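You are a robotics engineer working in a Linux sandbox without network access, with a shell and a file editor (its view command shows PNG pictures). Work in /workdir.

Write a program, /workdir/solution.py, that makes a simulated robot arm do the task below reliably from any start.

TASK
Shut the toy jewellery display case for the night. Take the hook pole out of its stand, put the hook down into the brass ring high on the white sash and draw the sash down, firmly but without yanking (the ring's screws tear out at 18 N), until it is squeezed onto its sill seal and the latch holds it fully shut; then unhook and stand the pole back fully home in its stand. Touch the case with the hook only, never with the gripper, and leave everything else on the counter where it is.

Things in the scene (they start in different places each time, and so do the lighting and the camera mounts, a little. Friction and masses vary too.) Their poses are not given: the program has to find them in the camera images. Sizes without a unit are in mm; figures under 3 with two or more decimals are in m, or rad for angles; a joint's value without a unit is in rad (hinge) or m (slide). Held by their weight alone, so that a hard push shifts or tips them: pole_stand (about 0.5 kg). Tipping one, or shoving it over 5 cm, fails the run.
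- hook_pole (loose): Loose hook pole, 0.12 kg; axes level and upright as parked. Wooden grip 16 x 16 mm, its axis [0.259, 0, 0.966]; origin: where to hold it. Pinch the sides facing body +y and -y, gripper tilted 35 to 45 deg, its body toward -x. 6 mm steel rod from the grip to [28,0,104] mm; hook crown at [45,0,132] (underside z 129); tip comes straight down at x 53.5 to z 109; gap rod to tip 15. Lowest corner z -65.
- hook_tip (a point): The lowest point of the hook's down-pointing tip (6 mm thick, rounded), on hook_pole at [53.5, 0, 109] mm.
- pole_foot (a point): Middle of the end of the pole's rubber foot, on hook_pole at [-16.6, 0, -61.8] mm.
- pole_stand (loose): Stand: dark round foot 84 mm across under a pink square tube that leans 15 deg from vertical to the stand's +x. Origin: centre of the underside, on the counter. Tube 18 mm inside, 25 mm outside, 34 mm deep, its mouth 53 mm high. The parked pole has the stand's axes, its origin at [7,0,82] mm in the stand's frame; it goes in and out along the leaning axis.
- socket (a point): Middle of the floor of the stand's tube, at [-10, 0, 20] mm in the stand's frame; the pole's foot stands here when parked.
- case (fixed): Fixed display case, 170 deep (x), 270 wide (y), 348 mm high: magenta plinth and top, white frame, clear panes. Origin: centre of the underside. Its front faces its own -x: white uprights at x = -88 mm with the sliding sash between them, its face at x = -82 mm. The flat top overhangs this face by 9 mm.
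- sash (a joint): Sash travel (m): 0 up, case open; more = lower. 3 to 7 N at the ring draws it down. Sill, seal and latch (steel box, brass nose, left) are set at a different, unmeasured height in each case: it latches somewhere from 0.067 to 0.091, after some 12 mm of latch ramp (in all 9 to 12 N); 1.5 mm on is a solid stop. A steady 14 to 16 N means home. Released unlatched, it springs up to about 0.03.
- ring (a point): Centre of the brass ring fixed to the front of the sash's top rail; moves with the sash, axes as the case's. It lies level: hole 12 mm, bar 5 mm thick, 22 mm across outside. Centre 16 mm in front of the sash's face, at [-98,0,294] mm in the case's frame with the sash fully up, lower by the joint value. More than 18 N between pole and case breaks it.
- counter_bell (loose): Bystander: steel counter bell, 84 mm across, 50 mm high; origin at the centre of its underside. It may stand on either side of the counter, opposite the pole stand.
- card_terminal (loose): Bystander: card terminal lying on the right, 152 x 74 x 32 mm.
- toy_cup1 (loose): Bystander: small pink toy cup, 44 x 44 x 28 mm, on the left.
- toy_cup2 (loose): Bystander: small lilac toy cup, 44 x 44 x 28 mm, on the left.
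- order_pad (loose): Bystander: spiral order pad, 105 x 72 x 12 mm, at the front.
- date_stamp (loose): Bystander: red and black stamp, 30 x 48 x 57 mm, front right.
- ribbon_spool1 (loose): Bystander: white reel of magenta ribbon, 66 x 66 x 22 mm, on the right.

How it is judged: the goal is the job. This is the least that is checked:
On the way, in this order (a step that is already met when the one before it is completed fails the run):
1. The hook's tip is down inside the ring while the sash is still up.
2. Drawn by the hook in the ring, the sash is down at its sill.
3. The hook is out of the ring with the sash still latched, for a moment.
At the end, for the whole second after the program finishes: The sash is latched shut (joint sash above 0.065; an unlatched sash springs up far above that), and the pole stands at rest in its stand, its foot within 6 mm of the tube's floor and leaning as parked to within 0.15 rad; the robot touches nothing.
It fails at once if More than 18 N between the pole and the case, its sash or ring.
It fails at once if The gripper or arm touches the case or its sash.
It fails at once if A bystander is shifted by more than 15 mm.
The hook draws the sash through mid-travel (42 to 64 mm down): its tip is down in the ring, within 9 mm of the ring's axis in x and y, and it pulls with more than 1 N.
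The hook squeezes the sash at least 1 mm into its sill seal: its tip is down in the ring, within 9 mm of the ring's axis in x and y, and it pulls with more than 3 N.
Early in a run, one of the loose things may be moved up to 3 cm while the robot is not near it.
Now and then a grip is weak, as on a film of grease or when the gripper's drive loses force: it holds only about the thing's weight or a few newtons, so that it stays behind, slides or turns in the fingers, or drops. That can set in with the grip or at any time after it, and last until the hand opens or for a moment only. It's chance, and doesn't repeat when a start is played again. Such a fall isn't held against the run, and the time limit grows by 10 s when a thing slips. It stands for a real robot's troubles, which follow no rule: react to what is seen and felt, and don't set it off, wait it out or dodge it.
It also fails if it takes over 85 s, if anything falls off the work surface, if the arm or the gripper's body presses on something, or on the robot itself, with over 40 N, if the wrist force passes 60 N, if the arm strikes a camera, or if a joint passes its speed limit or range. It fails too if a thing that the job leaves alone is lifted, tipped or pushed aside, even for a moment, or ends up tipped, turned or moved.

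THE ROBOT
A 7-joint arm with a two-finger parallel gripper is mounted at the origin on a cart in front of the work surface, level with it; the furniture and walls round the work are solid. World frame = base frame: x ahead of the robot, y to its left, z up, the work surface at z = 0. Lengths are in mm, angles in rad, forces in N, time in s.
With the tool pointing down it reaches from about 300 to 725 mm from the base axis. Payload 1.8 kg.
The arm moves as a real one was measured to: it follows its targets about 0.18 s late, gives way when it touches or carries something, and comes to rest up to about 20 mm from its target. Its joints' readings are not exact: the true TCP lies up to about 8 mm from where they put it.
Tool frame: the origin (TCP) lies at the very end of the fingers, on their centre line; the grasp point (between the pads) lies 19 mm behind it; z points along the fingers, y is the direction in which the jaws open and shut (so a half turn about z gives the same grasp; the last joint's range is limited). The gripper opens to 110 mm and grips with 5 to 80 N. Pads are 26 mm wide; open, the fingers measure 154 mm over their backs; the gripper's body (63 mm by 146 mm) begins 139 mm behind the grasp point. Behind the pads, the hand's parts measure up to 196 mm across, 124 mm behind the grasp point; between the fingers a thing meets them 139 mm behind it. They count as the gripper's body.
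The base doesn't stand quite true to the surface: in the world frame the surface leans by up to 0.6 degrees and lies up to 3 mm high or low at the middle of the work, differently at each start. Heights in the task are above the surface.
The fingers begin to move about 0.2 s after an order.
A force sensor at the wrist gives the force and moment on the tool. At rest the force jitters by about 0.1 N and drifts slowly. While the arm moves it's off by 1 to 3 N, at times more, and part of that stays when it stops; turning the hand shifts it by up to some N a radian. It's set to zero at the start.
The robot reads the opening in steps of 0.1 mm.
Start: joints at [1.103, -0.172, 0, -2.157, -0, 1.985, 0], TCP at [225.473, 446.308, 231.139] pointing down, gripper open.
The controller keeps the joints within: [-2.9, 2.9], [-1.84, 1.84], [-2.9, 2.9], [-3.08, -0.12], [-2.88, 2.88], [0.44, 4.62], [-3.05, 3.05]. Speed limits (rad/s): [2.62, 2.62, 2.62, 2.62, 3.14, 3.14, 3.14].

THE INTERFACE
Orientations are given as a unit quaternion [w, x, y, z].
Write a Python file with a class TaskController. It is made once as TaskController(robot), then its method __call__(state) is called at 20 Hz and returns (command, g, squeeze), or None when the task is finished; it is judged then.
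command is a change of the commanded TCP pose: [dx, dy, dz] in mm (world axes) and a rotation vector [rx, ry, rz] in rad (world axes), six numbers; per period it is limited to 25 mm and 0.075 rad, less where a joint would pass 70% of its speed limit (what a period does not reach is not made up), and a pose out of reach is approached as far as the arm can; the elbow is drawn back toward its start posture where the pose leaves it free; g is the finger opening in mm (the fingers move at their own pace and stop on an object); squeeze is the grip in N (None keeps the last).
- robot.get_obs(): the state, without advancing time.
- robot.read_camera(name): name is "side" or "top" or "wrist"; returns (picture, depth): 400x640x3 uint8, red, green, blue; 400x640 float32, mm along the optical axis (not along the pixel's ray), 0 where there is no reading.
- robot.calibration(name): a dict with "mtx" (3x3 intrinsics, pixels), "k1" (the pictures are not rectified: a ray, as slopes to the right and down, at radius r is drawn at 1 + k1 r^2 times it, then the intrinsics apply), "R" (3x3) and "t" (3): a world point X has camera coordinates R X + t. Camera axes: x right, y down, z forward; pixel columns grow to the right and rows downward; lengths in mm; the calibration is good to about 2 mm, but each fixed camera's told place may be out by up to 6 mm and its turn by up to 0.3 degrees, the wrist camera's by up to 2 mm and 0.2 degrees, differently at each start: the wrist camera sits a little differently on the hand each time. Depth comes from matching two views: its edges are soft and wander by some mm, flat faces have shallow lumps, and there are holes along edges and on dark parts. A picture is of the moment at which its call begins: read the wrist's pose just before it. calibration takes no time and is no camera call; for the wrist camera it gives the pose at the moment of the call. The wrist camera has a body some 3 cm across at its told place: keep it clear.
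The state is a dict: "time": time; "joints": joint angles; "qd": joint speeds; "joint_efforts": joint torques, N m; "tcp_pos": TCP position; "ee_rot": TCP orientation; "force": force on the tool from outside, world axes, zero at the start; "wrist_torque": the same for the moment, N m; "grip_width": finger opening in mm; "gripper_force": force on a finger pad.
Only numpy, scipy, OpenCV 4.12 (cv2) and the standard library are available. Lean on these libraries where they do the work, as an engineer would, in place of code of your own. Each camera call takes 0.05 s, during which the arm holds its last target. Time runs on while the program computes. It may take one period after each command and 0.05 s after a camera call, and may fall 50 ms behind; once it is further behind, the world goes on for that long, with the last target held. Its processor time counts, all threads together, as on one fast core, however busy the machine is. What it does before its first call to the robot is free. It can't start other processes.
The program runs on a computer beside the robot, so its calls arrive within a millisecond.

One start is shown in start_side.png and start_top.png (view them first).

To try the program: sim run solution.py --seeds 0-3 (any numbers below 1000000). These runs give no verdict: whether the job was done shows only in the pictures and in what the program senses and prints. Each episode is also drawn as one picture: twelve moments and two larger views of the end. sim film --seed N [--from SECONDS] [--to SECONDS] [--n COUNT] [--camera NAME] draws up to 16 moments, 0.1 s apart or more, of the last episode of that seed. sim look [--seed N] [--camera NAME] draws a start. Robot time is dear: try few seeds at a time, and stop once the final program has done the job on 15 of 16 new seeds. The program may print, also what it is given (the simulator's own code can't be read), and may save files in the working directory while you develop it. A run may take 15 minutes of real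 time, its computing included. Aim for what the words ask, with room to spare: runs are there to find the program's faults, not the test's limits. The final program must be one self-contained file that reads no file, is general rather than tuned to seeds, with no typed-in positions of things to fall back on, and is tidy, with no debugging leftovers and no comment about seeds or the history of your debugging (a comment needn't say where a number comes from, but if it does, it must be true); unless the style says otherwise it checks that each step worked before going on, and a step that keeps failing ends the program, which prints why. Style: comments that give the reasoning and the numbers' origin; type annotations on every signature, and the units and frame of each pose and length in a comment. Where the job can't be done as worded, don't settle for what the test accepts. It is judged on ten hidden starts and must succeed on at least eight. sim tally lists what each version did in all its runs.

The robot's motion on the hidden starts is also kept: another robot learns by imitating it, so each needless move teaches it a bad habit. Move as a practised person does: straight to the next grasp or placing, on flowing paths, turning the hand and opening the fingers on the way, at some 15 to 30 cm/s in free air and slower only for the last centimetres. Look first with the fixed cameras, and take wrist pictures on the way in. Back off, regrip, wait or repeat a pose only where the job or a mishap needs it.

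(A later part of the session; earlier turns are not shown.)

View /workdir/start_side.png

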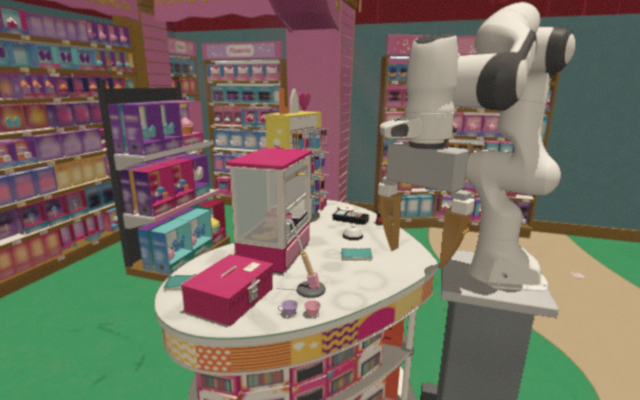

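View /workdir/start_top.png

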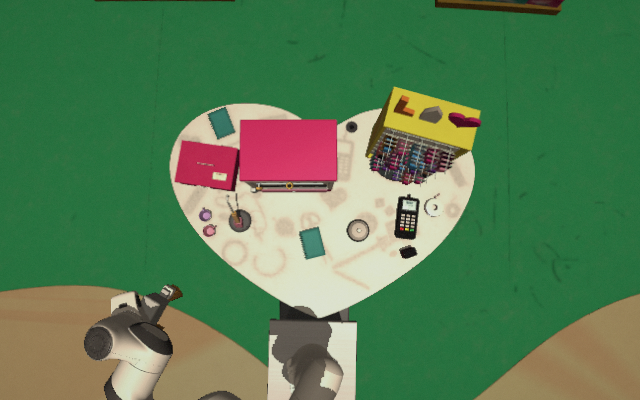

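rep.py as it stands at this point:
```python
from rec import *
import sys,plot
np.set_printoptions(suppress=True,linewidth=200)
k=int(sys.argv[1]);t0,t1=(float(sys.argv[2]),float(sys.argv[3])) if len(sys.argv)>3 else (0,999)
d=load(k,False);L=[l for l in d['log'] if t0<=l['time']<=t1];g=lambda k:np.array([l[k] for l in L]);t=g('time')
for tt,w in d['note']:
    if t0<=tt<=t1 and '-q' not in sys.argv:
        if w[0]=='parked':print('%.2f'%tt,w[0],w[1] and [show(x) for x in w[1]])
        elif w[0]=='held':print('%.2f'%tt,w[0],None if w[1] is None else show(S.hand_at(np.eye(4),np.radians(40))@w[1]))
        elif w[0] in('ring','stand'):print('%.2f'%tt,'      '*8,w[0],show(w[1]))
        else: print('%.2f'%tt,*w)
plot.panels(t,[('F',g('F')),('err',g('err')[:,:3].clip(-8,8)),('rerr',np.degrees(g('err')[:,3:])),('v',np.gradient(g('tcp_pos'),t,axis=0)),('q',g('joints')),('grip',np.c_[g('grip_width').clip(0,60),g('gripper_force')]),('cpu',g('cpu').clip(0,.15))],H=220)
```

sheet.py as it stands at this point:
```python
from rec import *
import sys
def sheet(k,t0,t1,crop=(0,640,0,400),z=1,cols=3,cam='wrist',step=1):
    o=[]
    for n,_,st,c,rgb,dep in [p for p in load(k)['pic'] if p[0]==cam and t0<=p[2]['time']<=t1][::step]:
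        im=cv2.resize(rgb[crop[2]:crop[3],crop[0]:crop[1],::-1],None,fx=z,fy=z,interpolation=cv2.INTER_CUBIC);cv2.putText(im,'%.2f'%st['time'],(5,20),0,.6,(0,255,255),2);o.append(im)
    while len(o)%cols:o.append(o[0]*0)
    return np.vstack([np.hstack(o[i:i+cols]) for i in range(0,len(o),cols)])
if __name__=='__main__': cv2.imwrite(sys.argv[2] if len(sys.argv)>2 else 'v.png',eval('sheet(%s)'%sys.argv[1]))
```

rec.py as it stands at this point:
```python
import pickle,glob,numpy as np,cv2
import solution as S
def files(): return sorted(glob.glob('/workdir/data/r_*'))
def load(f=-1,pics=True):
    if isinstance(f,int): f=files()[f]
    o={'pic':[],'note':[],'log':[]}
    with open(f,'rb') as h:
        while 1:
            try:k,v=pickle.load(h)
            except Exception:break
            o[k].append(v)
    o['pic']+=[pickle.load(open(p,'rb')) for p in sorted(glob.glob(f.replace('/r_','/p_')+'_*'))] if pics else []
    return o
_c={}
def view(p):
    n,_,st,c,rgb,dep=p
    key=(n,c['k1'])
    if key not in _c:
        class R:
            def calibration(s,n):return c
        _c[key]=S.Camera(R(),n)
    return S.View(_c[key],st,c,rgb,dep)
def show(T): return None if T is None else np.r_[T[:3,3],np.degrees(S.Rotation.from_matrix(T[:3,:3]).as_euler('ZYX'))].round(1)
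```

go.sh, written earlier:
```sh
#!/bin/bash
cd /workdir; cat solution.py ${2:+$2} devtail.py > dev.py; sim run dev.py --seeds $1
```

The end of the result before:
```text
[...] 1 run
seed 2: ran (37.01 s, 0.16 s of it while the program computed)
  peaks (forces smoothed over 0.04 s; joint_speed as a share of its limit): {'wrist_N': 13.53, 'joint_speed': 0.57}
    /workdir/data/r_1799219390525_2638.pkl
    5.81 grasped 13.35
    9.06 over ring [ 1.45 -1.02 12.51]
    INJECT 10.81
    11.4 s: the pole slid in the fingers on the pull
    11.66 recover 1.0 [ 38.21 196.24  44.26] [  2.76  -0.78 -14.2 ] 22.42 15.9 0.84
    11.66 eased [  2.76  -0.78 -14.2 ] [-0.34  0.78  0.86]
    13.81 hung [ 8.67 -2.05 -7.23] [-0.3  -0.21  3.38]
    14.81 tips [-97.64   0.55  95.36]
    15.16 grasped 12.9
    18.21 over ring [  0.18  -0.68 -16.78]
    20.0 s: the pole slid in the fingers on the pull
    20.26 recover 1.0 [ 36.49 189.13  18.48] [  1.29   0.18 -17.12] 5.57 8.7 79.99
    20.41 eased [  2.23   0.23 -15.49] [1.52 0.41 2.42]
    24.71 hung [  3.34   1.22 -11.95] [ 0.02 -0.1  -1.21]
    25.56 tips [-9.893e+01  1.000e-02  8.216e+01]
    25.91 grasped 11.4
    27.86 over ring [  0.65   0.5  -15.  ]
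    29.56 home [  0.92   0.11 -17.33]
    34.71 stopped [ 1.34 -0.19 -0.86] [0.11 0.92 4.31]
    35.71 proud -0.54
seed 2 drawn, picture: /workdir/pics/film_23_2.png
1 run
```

```bash
cd /workdir; python3 rep.py -3 10 27 | grep -v "  ring" | cut -c1-90; cp v.png v3.png; python3 sheet.py "-3,13.3,21,step=2,cols=4,crop=(130,530,0,400)" v.png; python3 sheet.py "-2,6.1,8,cols=4,crop=(100,560,0,400)" v2.png
```

View /workdir/v.png

View /workdir/pics/film_24_3.png

View /workdir/pics/film_25_4.png

```text
10.21 held [ 0.6 -0.4  0.3  0.  -0.4 -0.2]
10.51 held [ 0.5 -0.3  0.4 -0.  -0.  -0.1]
10.81 held [ 0.3 -0.4  0.3 -0.  -0.  -0. ]
11.11 held [ 0.6  0.1  0.6  0.  -0.9 -0.3]
11.41 held [ 7.5  0.2 13.1  0.  -3.4 -0.5]
11.66 recover True [ 38.2110162  196.23598187  44.26245931] [  2.75573317  -0.77721767 -14
11.66 eased [  2.75573317  -0.77721767 -14.2010757 ] [-0.34401605  0.77897075  0.85964949]
11.96 held [10.4  2.  19.9  0.2 -6.4 -2. ]
12.26 held [11.3  1.4 23.5 -0.  -7.9  0.4]
12.56 held [10.8  1.9 23.8  0.  -9.3 -0.3]
12.86 held [ 10.3   1.5  24.    0.  -10.2  -0.5]
13.16 held [  9.6   0.6  24.1   0.  -12.   -0.6]
13.46 held [  9.    0.2  24.1   0.1 -13.4  -0.4]
13.76 held [  8.3  -0.6  25.    0.  -14.5  -0.2]
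13.81 hung [ 8.66666505 -2.05335248 -7.22788346] [-0.29618407 -0.20834678  3.38421691]
14.16 held [  8.8  -2.4  22.2   1.9 -18.   -0.4]
14.46 held [ 10.4  -0.   21.7   3.1 -18.3   0.6]
14.76 held [  8.7   3.8  13.3  -0.2 -17.8   2.2]
14.81 tips [-97.64186286   0.55433949  95.36305383]
15.16 held [ 12.7  -0.6   3.7  -0.  -16.2   0.1]
15.16 grasped 12.899999999999999
15.46 held [ 12.5  -0.8   3.8  -0.  -16.5   0.2]
15.76 held [ 12.6  -0.2   3.9  -0.  -17.5   0. ]
16.06 held [ 12.7  -0.1   3.8  -0.  -16.2  -0.2]
16.36 held [ 12.5  -0.7   3.9  -0.  -16.9  -0. ]
16.66 held [ 12.5  -0.4   3.8  -0.  -17.1  -0.2]
16.96 held [ 12.3  -0.8   3.9   0.  -18.2  -0.2]
17.26 held [ 12.5  -0.    3.8   0.  -17.1  -0.4]
17.56 held [ 12.6  -0.7   4.    0.  -17.2  -0.4]
17.86 held [ 12.8  -0.4   3.6   0.  -16.2  -0.6]
18.16 held [ 13.   -0.5   3.5   0.  -16.2  -0.5]
18.21 over ring [  0.18419024  -0.68434761 -16.78207375]
18.46 held [ 12.8  -0.5   3.6   0.  -16.7  -0.5]
18.76 held [ 12.8  -0.6   3.8   0.  -17.4  -0.6]
19.06 held [ 12.9  -0.8   3.9   0.  -16.7  -0.5]
19.36 held [ 12.7  -0.4   3.8   0.  -16.6  -0.5]
19.66 held [ 12.9   0.    3.8   0.  -17.   -0.5]
20.01 held [ 12.5  -0.1   4.1   0.1 -18.6  -0.7]
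20.26 recover True [ 36.49411686 189.12651063  18.47613166] [  1.29150342   0.18405296 -17
20.41 eased [  2.23246787   0.23374637 -15.49152939] [1.52350803 0.414835   2.42149873]
20.56 held [ 12.9  -0.5   3.7   0.1 -17.9  -0.8]
20.86 held [ 12.9   0.4   3.8   0.1 -18.3  -1.2]
21.16 held [ 12.9  -0.8   3.6   0.1 -17.6  -0.8]
21.46 held [ 12.9  -0.4   3.7   0.1 -17.2  -0.9]
21.76 held [ 12.8   0.    3.6   0.1 -17.3  -0.9]
22.06 held [ 13.   -0.1   3.7   0.1 -17.3  -0.9]
22.36 held [ 12.7  -0.2   3.7   0.1 -17.1  -0.7]
22.66 held [ 12.7  -0.6   3.7   0.1 -17.2  -0.7]
22.96 held [ 12.8  -0.7   3.6   0.1 -16.9  -0.6]
23.26 held [ 13.1  -0.3   3.6   0.1 -16.9  -0.7]
23.56 held [ 13.1  -0.5   3.6   0.1 -17.   -0.7]
23.86 held [ 13.1  -0.4   3.5   0.1 -17.   -0.6]
24.16 held [ 13.   -0.4   3.5   0.1 -17.1  -0.6]
24.46 held [ 12.8  -0.5   3.5   0.1 -17.   -0.6]
24.71 hung [  3.3390363    1.21877753 -11.95329831] [ 0.01854685 -0.09777189 -1.20542031]
25.11 held [ 10.1   0.8   0.8  -0.  -15.2  -0.2]
25.41 held [  7.5   2.5  -3.3   0.  -15.   -0.1]
25.56 tips [-98.92794199   0.00994679  82.16308487]
25.91 held [  5.5  -0.1 -12.6   0.  -15.7  -0.3]
25.91 grasped 11.399999999999999
26.21 held [  5.6  -0.1 -12.5   0.  -15.7  -0.3]
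26.51 held [  5.5  -0.2 -12.7   0.  -15.7  -0.4]
26.81 held [  5.3  -0.  -12.6   0.  -15.6  -0.4]
```

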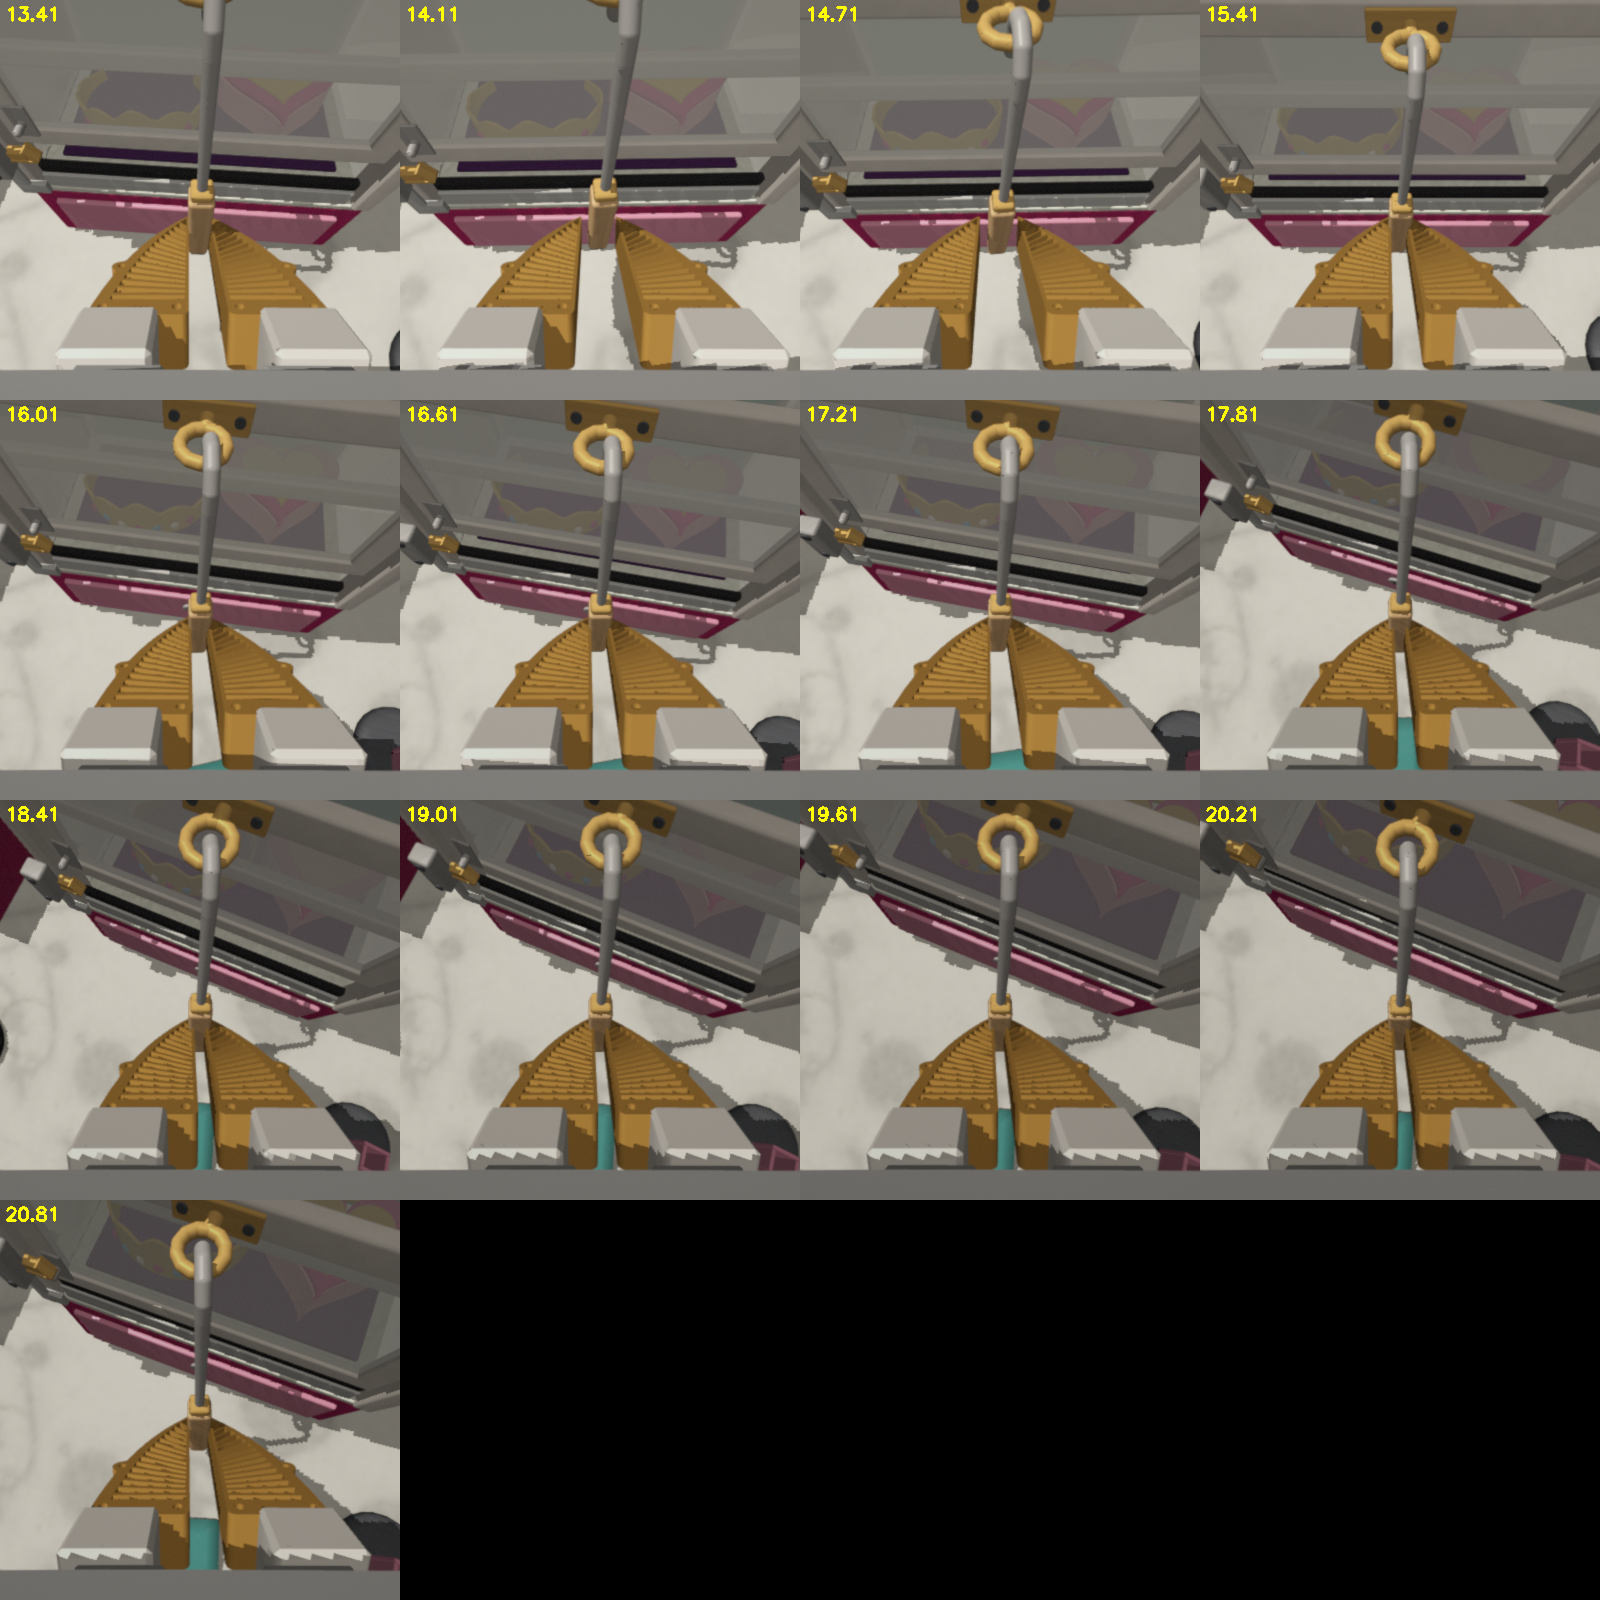

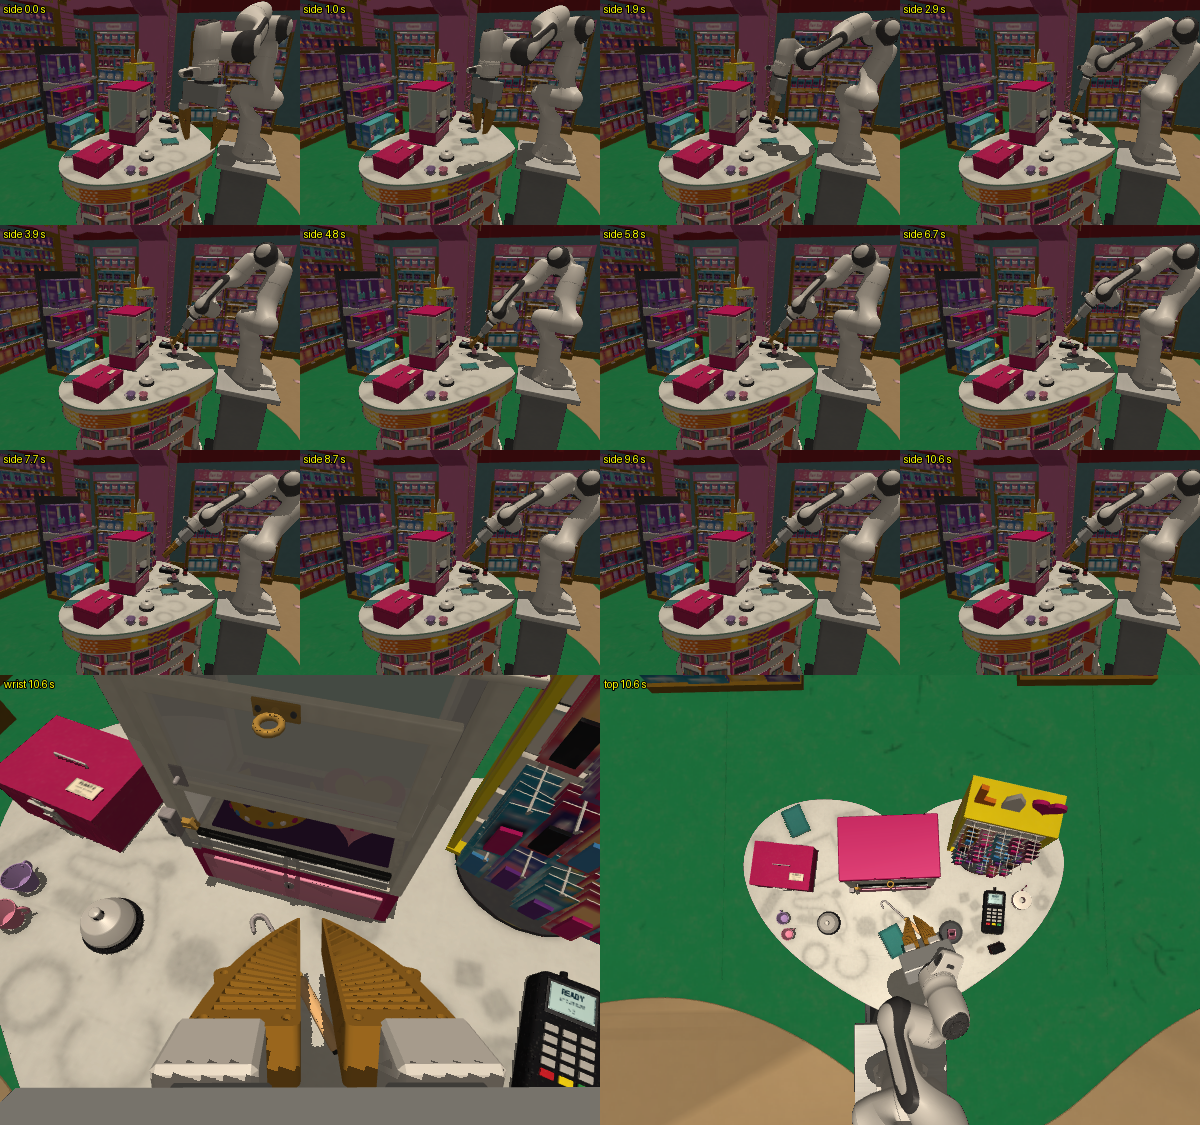

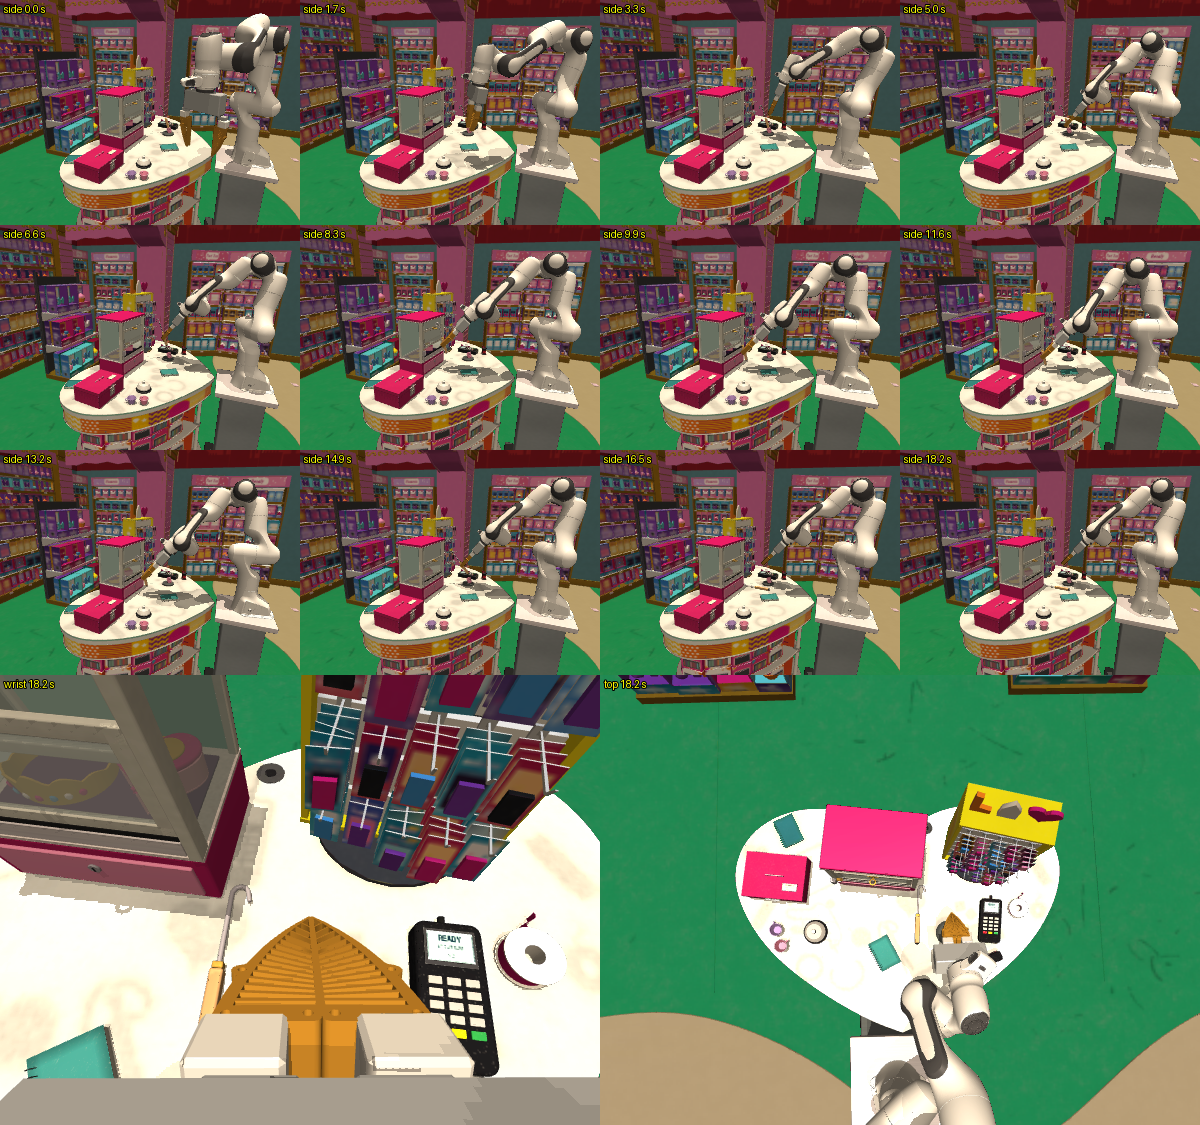

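```bash
cd /workdir; cat > marg.py <<'E'
from rec import *
import sys,plot
np.set_printoptions(suppress=True,linewidth=200)
P=[];Q=[]
for k in range(int(sys.argv[1]),int(sys.argv[2])):
    d=load(k,False);L=d['log'];g=lambda k:np.array([l[k] for l in L]);t=g('time');N={w[0]:tt for tt,w in d['note']}
    if 'home' not in N: continue
    F=g('F');q=g('joints');h=N['home'];m=(t>N['over ring'])&(t<h+1);H=[(tt,w[1]) for tt,w in d['note'] if w[0]=='held' and w[1] is not None]
    R=[(tt,w[1][2,3]) for tt,w in d['note'] if w[0]=='ring' and w[1] is not None];z0=[w[1][0][2,3]-81.6 for tt,w in d['note'] if w[0]=='parked' and w[1]][-1]
    ex=(t>N['grasped'])&(t<N['grasped']+1.1);ins=(t>N.get('stopped',0)-1.5)&(t<N.get('stopped',0)-.3)
    print(k,'q4 %.2f q5 %.2f q7 %.2f'%(q[:,3].min(),abs(q[:,4]).max(),abs(q[:,6]).max()),'Fmax %.1f lat %.1f'%(np.linalg.norm(F[m],axis=1).max(),np.linalg.norm(F[m,:2],axis=1).max()),'extr %.1f ins %.1f'%(np.linalg.norm(F[ex,:2],axis=1).max(),np.linalg.norm(F[ins],axis=1).max()),
      'travel start %.0f home %.1f after %.1f'%(z0+294-R[1][1],z0+294-min(r[1] for r in R),z0+294-np.median([r[1] for r in R if r[0]>h+.8][:3])),'slid %.1f'%max(np.linalg.norm(S.place(x[1],S.CROWN)-S.place(H[0][1],S.CROWN)) for x in H))
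    tt=np.arange(-3.5,1,.05);P.append(np.interp(tt+h,t,np.linalg.norm(F,axis=1)))
plot.panels(tt,[('F',np.array(P[:7]).T),('F',np.array(P[-7:]).T)],H=450)
E
python3 marg.py -19 -5
```

View /workdir/v.png

```text
-19 q4 -2.83 q5 0.48 q7 1.08 Fmax 14.2 lat 2.9 extr 1.2 ins 0.9 travel start 4 home 86.1 after 82.6 slid 3.2
-18 q4 -2.89 q5 0.36 q7 0.77 Fmax 15.2 lat 3.9 extr 1.5 ins 0.8 travel start 20 home 75.7 after 72.9 slid 2.5
-17 q4 -2.87 q5 0.39 q7 1.02 Fmax 15.2 lat 3.0 extr 1.3 ins 1.0 travel start 3 home 74.8 after 72.6 slid 2.9
-16 q4 -2.84 q5 0.52 q7 0.78 Fmax 15.4 lat 2.9 extr 1.2 ins 0.9 travel start 18 home 79.3 after 76.7 slid 2.6
-15 q4 -2.70 q5 2.01 q7 2.18 Fmax 14.5 lat 2.5 extr 1.3 ins 0.9 travel start 2 home 89.9 after 87.5 slid 2.4
-14 q4 -2.65 q5 1.79 q7 2.08 Fmax 14.5 lat 2.7 extr 1.7 ins 0.9 travel start 10 home 83.6 after 81.1 slid 1.7
-13 q4 -2.90 q5 0.40 q7 0.73 Fmax 14.8 lat 3.5 extr 1.2 ins 1.0 travel start 19 home 72.2 after 68.9 slid 2.6
-12 q4 -2.81 q5 0.44 q7 0.94 Fmax 14.7 lat 2.9 extr 1.0 ins 1.1 travel start 21 home 71.7 after 69.0 slid 2.3
-11 q4 -2.71 q5 1.85 q7 2.15 Fmax 14.4 lat 2.6 extr 1.8 ins 1.3 travel start 6 home 79.8 after 77.5 slid 1.5
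-9 q4 -2.80 q5 0.44 q7 0.90 Fmax 15.7 lat 3.5 extr 1.1 ins 1.1 travel start 2 home 75.7 after 73.1 slid 3.0
-7 q4 -2.90 q5 0.36 q7 1.04 Fmax 15.3 lat 2.7 extr 1.0 ins 0.9 travel start 9 home 71.6 after 68.2 slid 2.2
-6 q4 -2.87 q5 0.50 q7 1.19 Fmax 15.0 lat 2.8 extr 1.6 ins 0.7 travel start 10 home 90.7 after 87.3 slid 2.7
```

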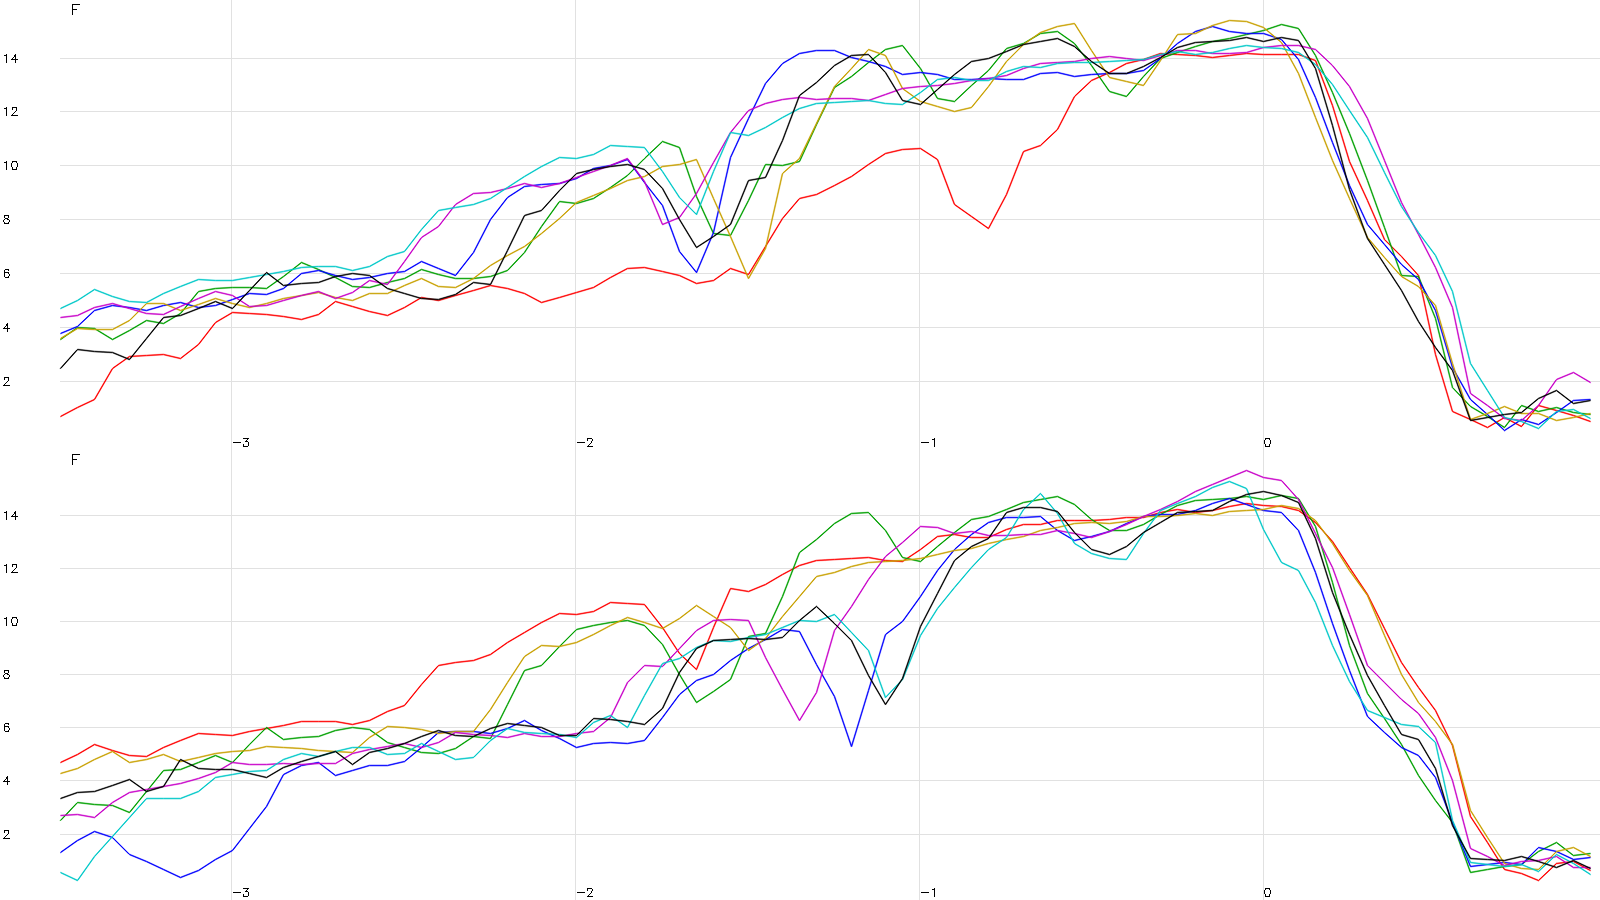

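```bash
cd /workdir; python3 - <<'E'
from rec import *
np.set_printoptions(suppress=True,linewidth=200)
for k in list(range(-19,0)):
    d=load(k,False);L=d['log'];q=np.array([l['joints'] for l in L]);N={w[0]:tt for tt,w in d['note']};t=np.array([l['time'] for l in L])
    if 'grasped' not in N:continue
    o=[]
    for a,b in ((0,N['grasped']),(N['grasped'],N.get('home',99)),(N.get('home',99),99)):
        m=np.where((t>=a)&(t<b))[0]
        if len(m):i=m[q[m,3].argmin()];T=S.tcp_pose(L[i]);o.append('%.2f %s tilt %.0f'%(q[i,3],L[i]['tcp_pos'].round(),np.degrees(np.arccos(-T[2,2]))))
    print(k,' | '.join(o))
E
```

```text
-19 -2.82 [ 484. -184.   98.] tilt 31 | -2.81 [ 505. -183.   72.] tilt 36 | -2.83 [ 504. -183.   70.] tilt 38
-18 -2.84 [ 499. -169.   95.] tilt 31 | -2.89 [531.  -2. 178.] tilt 40 | -2.86 [540. -38. 147.] tilt 39
-17 -2.86 [ 484. -186.   78.] tilt 34 | -2.87 [515. -49. 183.] tilt 39 | -2.86 [ 492. -183.   66.] tilt 37
-16 -2.82 [ 524. -157.   90.] tilt 34 | -2.84 [546.   1. 177.] tilt 39 | -2.82 [553. -60. 149.] tilt 39
-15 -2.66 [502. 247. 118.] tilt 30 | -2.70 [544.  78. 187.] tilt 40 | -2.65 [499. 245. 116.] tilt 28
-14 -2.53 [469. 299. 114.] tilt 30 | -2.65 [547. 115. 187.] tilt 39 | -2.60 [550. 155. 147.] tilt 39
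-13 -2.90 [ 489. -161.   93.] tilt 33 | -2.88 [ 504. -159.   70.] tilt 36 | -2.90 [ 504. -159.   71.] tilt 38
-12 -2.77 [ 502. -187.  101.] tilt 31 | -2.81 [554.  -1. 184.] tilt 39 | -2.79 [ 524. -187.   73.] tilt 38
-11 -2.59 [466. 270. 117.] tilt 29 | -2.71 [532. 103. 189.] tilt 40 | -2.66 [532. 151. 147.] tilt 39
-10 -2.58 [468. 265. 108.] tilt 31 | -2.64 [552.  92. 183.] tilt 39
-9 -2.78 [ 495. -203.   99.] tilt 31 | -2.78 [557. -40. 182.] tilt 39 | -2.80 [ 517. -202.   69.] tilt 38
-7 -2.78 [ 506. -192.   72.] tilt 36 | -2.90 [524.  43. 187.] tilt 39 | -2.88 [535. -13. 154.] tilt 39
-6 -2.86 [ 479. -157.   87.] tilt 33 | -2.86 [ 491. -151.   71.] tilt 36 | -2.87 [ 490. -151.   71.] tilt 38
-5 -2.58 [468. 265. 108.] tilt 31 | -2.66 [549.  73. 205.] tilt 40
-4 -2.66 [549.  73. 205.] tilt 40 | -2.50 [599.  38. 112.] tilt 31 | -2.61 [534. 124. 159.] tilt 29
-3 -2.90 [524.   6. 202.] tilt 40 | -2.50 [578.  29.  90.] tilt 28 | -2.67 [ 496. -170.  112.] tilt 28
-2 -2.86 [ 477. -189.   88.] tilt 33 | -2.92 [505. -41. 207.] tilt 42
-1 -2.76 [ 503. -188.  101.] tilt 31 | -2.83 [547.   9. 203.] tilt 40 | -2.81 [ 545. -180.  150.] tilt 45
```

```bash
cd /workdir; cat > exp2.py <<'E'

_B0 = TaskController
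class TaskController(_B0):
    def carry_to_ring(s):
        arm=s.arm; s.pull_yaw=0; axis=(s.stand@TUBE)[:3,2]
        spot=shifted(s.case@pose((-203,0,0)),s.stand[2,3]*UP); yaw=-0.78
        at=lambda h: pose(place(spot,(0,0,h)),yaw,-LEAN)@pose(-FOOT)@inv(s.held)
        lead=[shifted(arm.target,o*axis) for o in (8,25,45,90)]
        yield from s.glide(lambda:lead+[at(70),at(15)],(20,40,70,130,200,150,40))
        arm.tare()
        yield from s.glide(lambda:[at(-8)],(15,15),lambda:arm.force[2]>2)
        print('contact',place(arm.tcp@s.held,FOOT)[2]-s.stand[2,3],arm.force); arm.halt(); arm.opening=70
        for i in range(5):
            yield from s.wait(lambda:False,.3); v=s.look(s.wrist); p=find_hanging(v,v.tcp@s.held,s.case)
            print(None if p is None else np.r_[p[:3,3],np.degrees(Rotation.from_matrix(p[:3,:3]).as_euler('ZYX'))].round(1))
        arm.opening=0; yield from s.wait(lambda:False,.6)
        yield from s.glide(lambda:[pose(place(spot,(0,0,50)),-.5,.3)@pose(-FOOT)@inv(s.held)],(100,100))
        arm.opening=110; yield from s.wait(lambda:False,1)
        for h in (170,90):
            yield from s.glide(lambda:[hand_at(spot@pose((-57,0,h)),0)],(150,150)); yield from s.wait(lambda:False,.4); s.look(s.wrist)
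        s.look(s.top)
        return None
E
./go.sh 5-5 exp2.py; python3 sheet.py "-1,6,30"
```

View /workdir/v.png

```text
seed 5: ran (18.53 s, 0.48 s of it while the program computed)
  peaks (forces smoothed over 0.04 s; joint_speed as a share of its limit): {'wrist_N': 2.99, 'joint_speed': 0.39}
  printed:
    /workdir/data/r_1799219832972_2825.pkl
    3.58 grasped 13.35
    contact -0.8399677590965098 [-0.92730039 -0.01215883  2.91028812]
    [ 5.33e+02  8.32e+01  7.01e+01 -4.41e+01 -1.51e+01  3.00e-01]
    [ 5.33e+02  8.32e+01  7.02e+01 -4.52e+01 -1.52e+01  5.00e-01]
    [ 5.329e+02  8.290e+01  7.020e+01 -4.430e+01 -1.510e+01  1.000e-01]
    [ 5.337e+02  8.360e+01  7.020e+01 -4.530e+01 -1.500e+01  4.000e-01]
    [ 5.331e+02  8.300e+01  7.010e+01 -4.340e+01 -1.520e+01 -1.000e-01]
seed 5 drawn, picture: /workdir/pics/film_26_5.png
1 run
```

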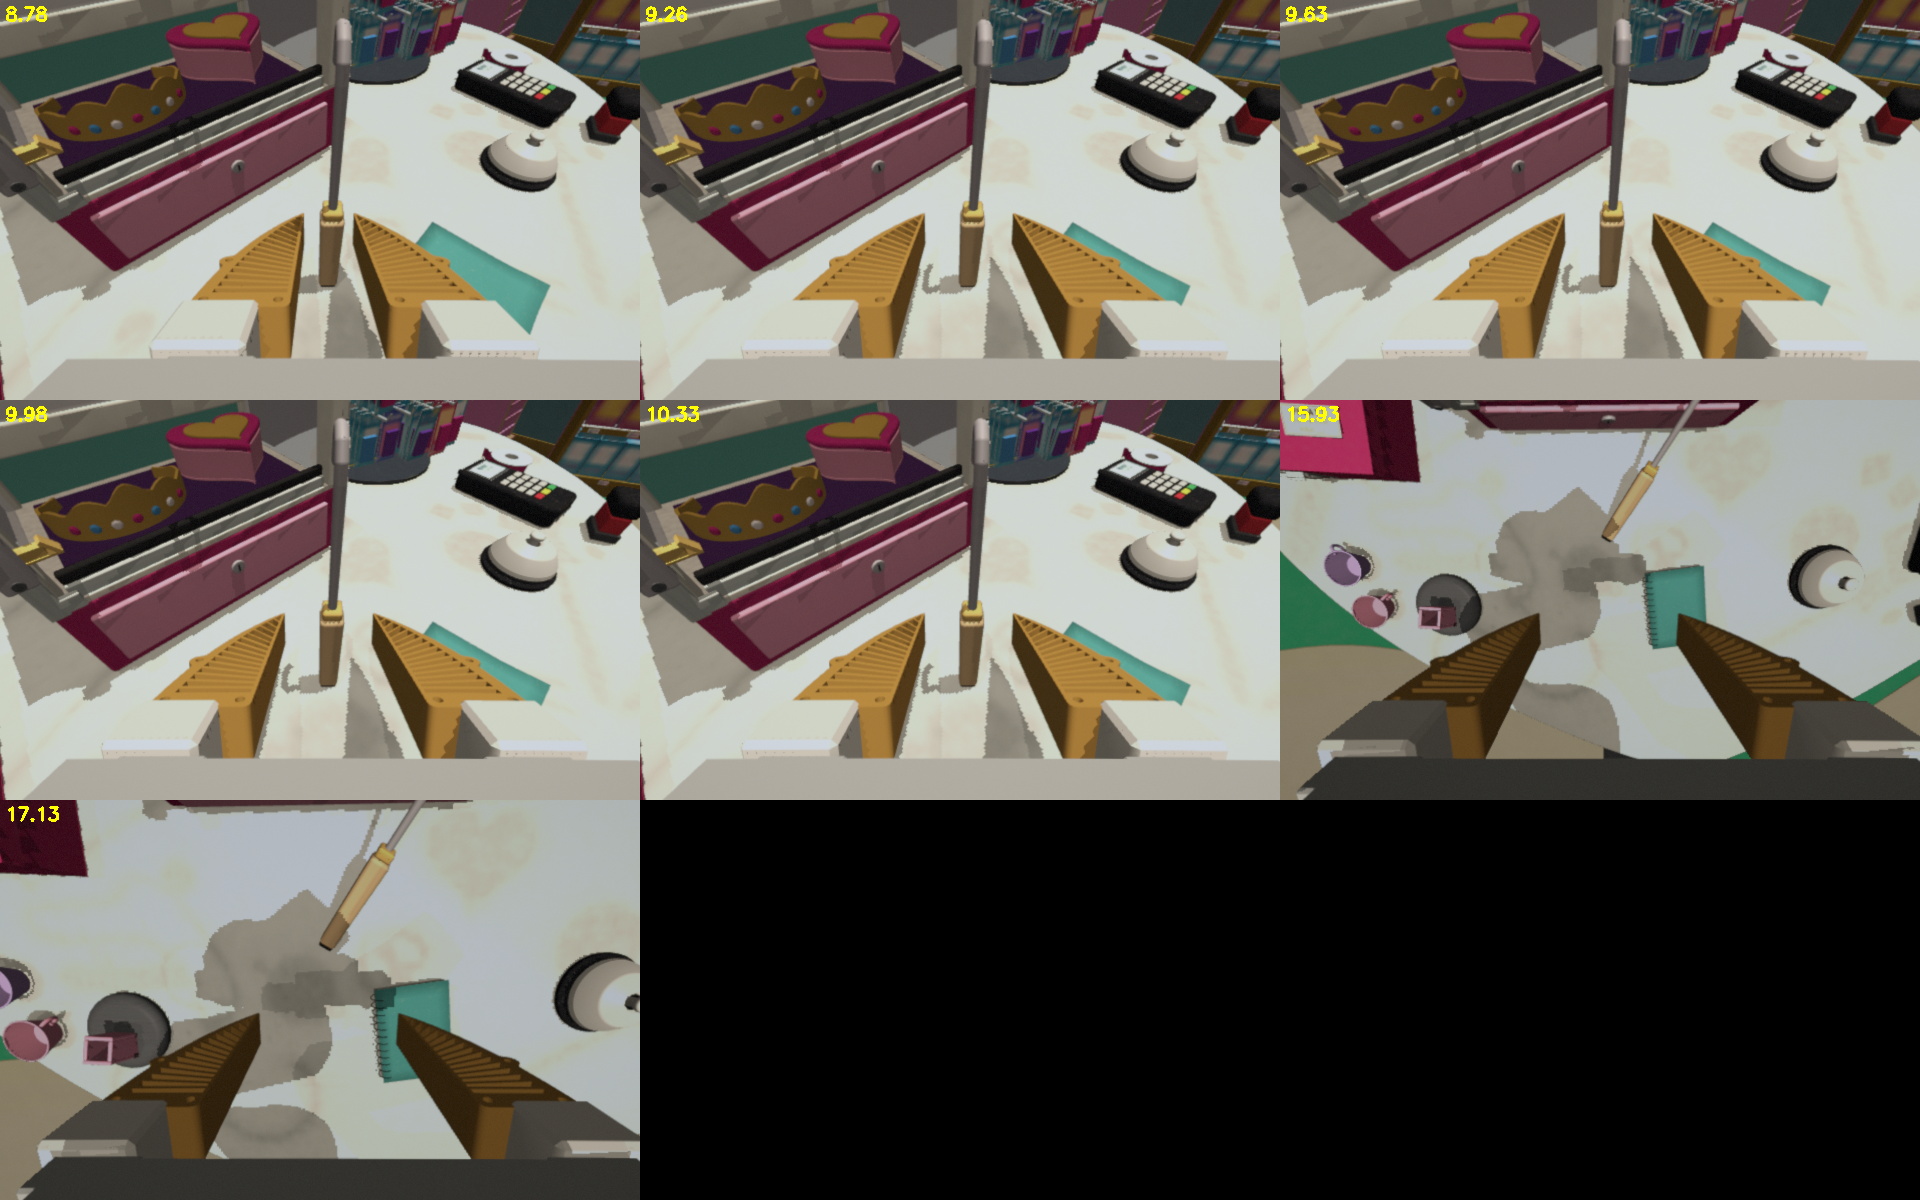

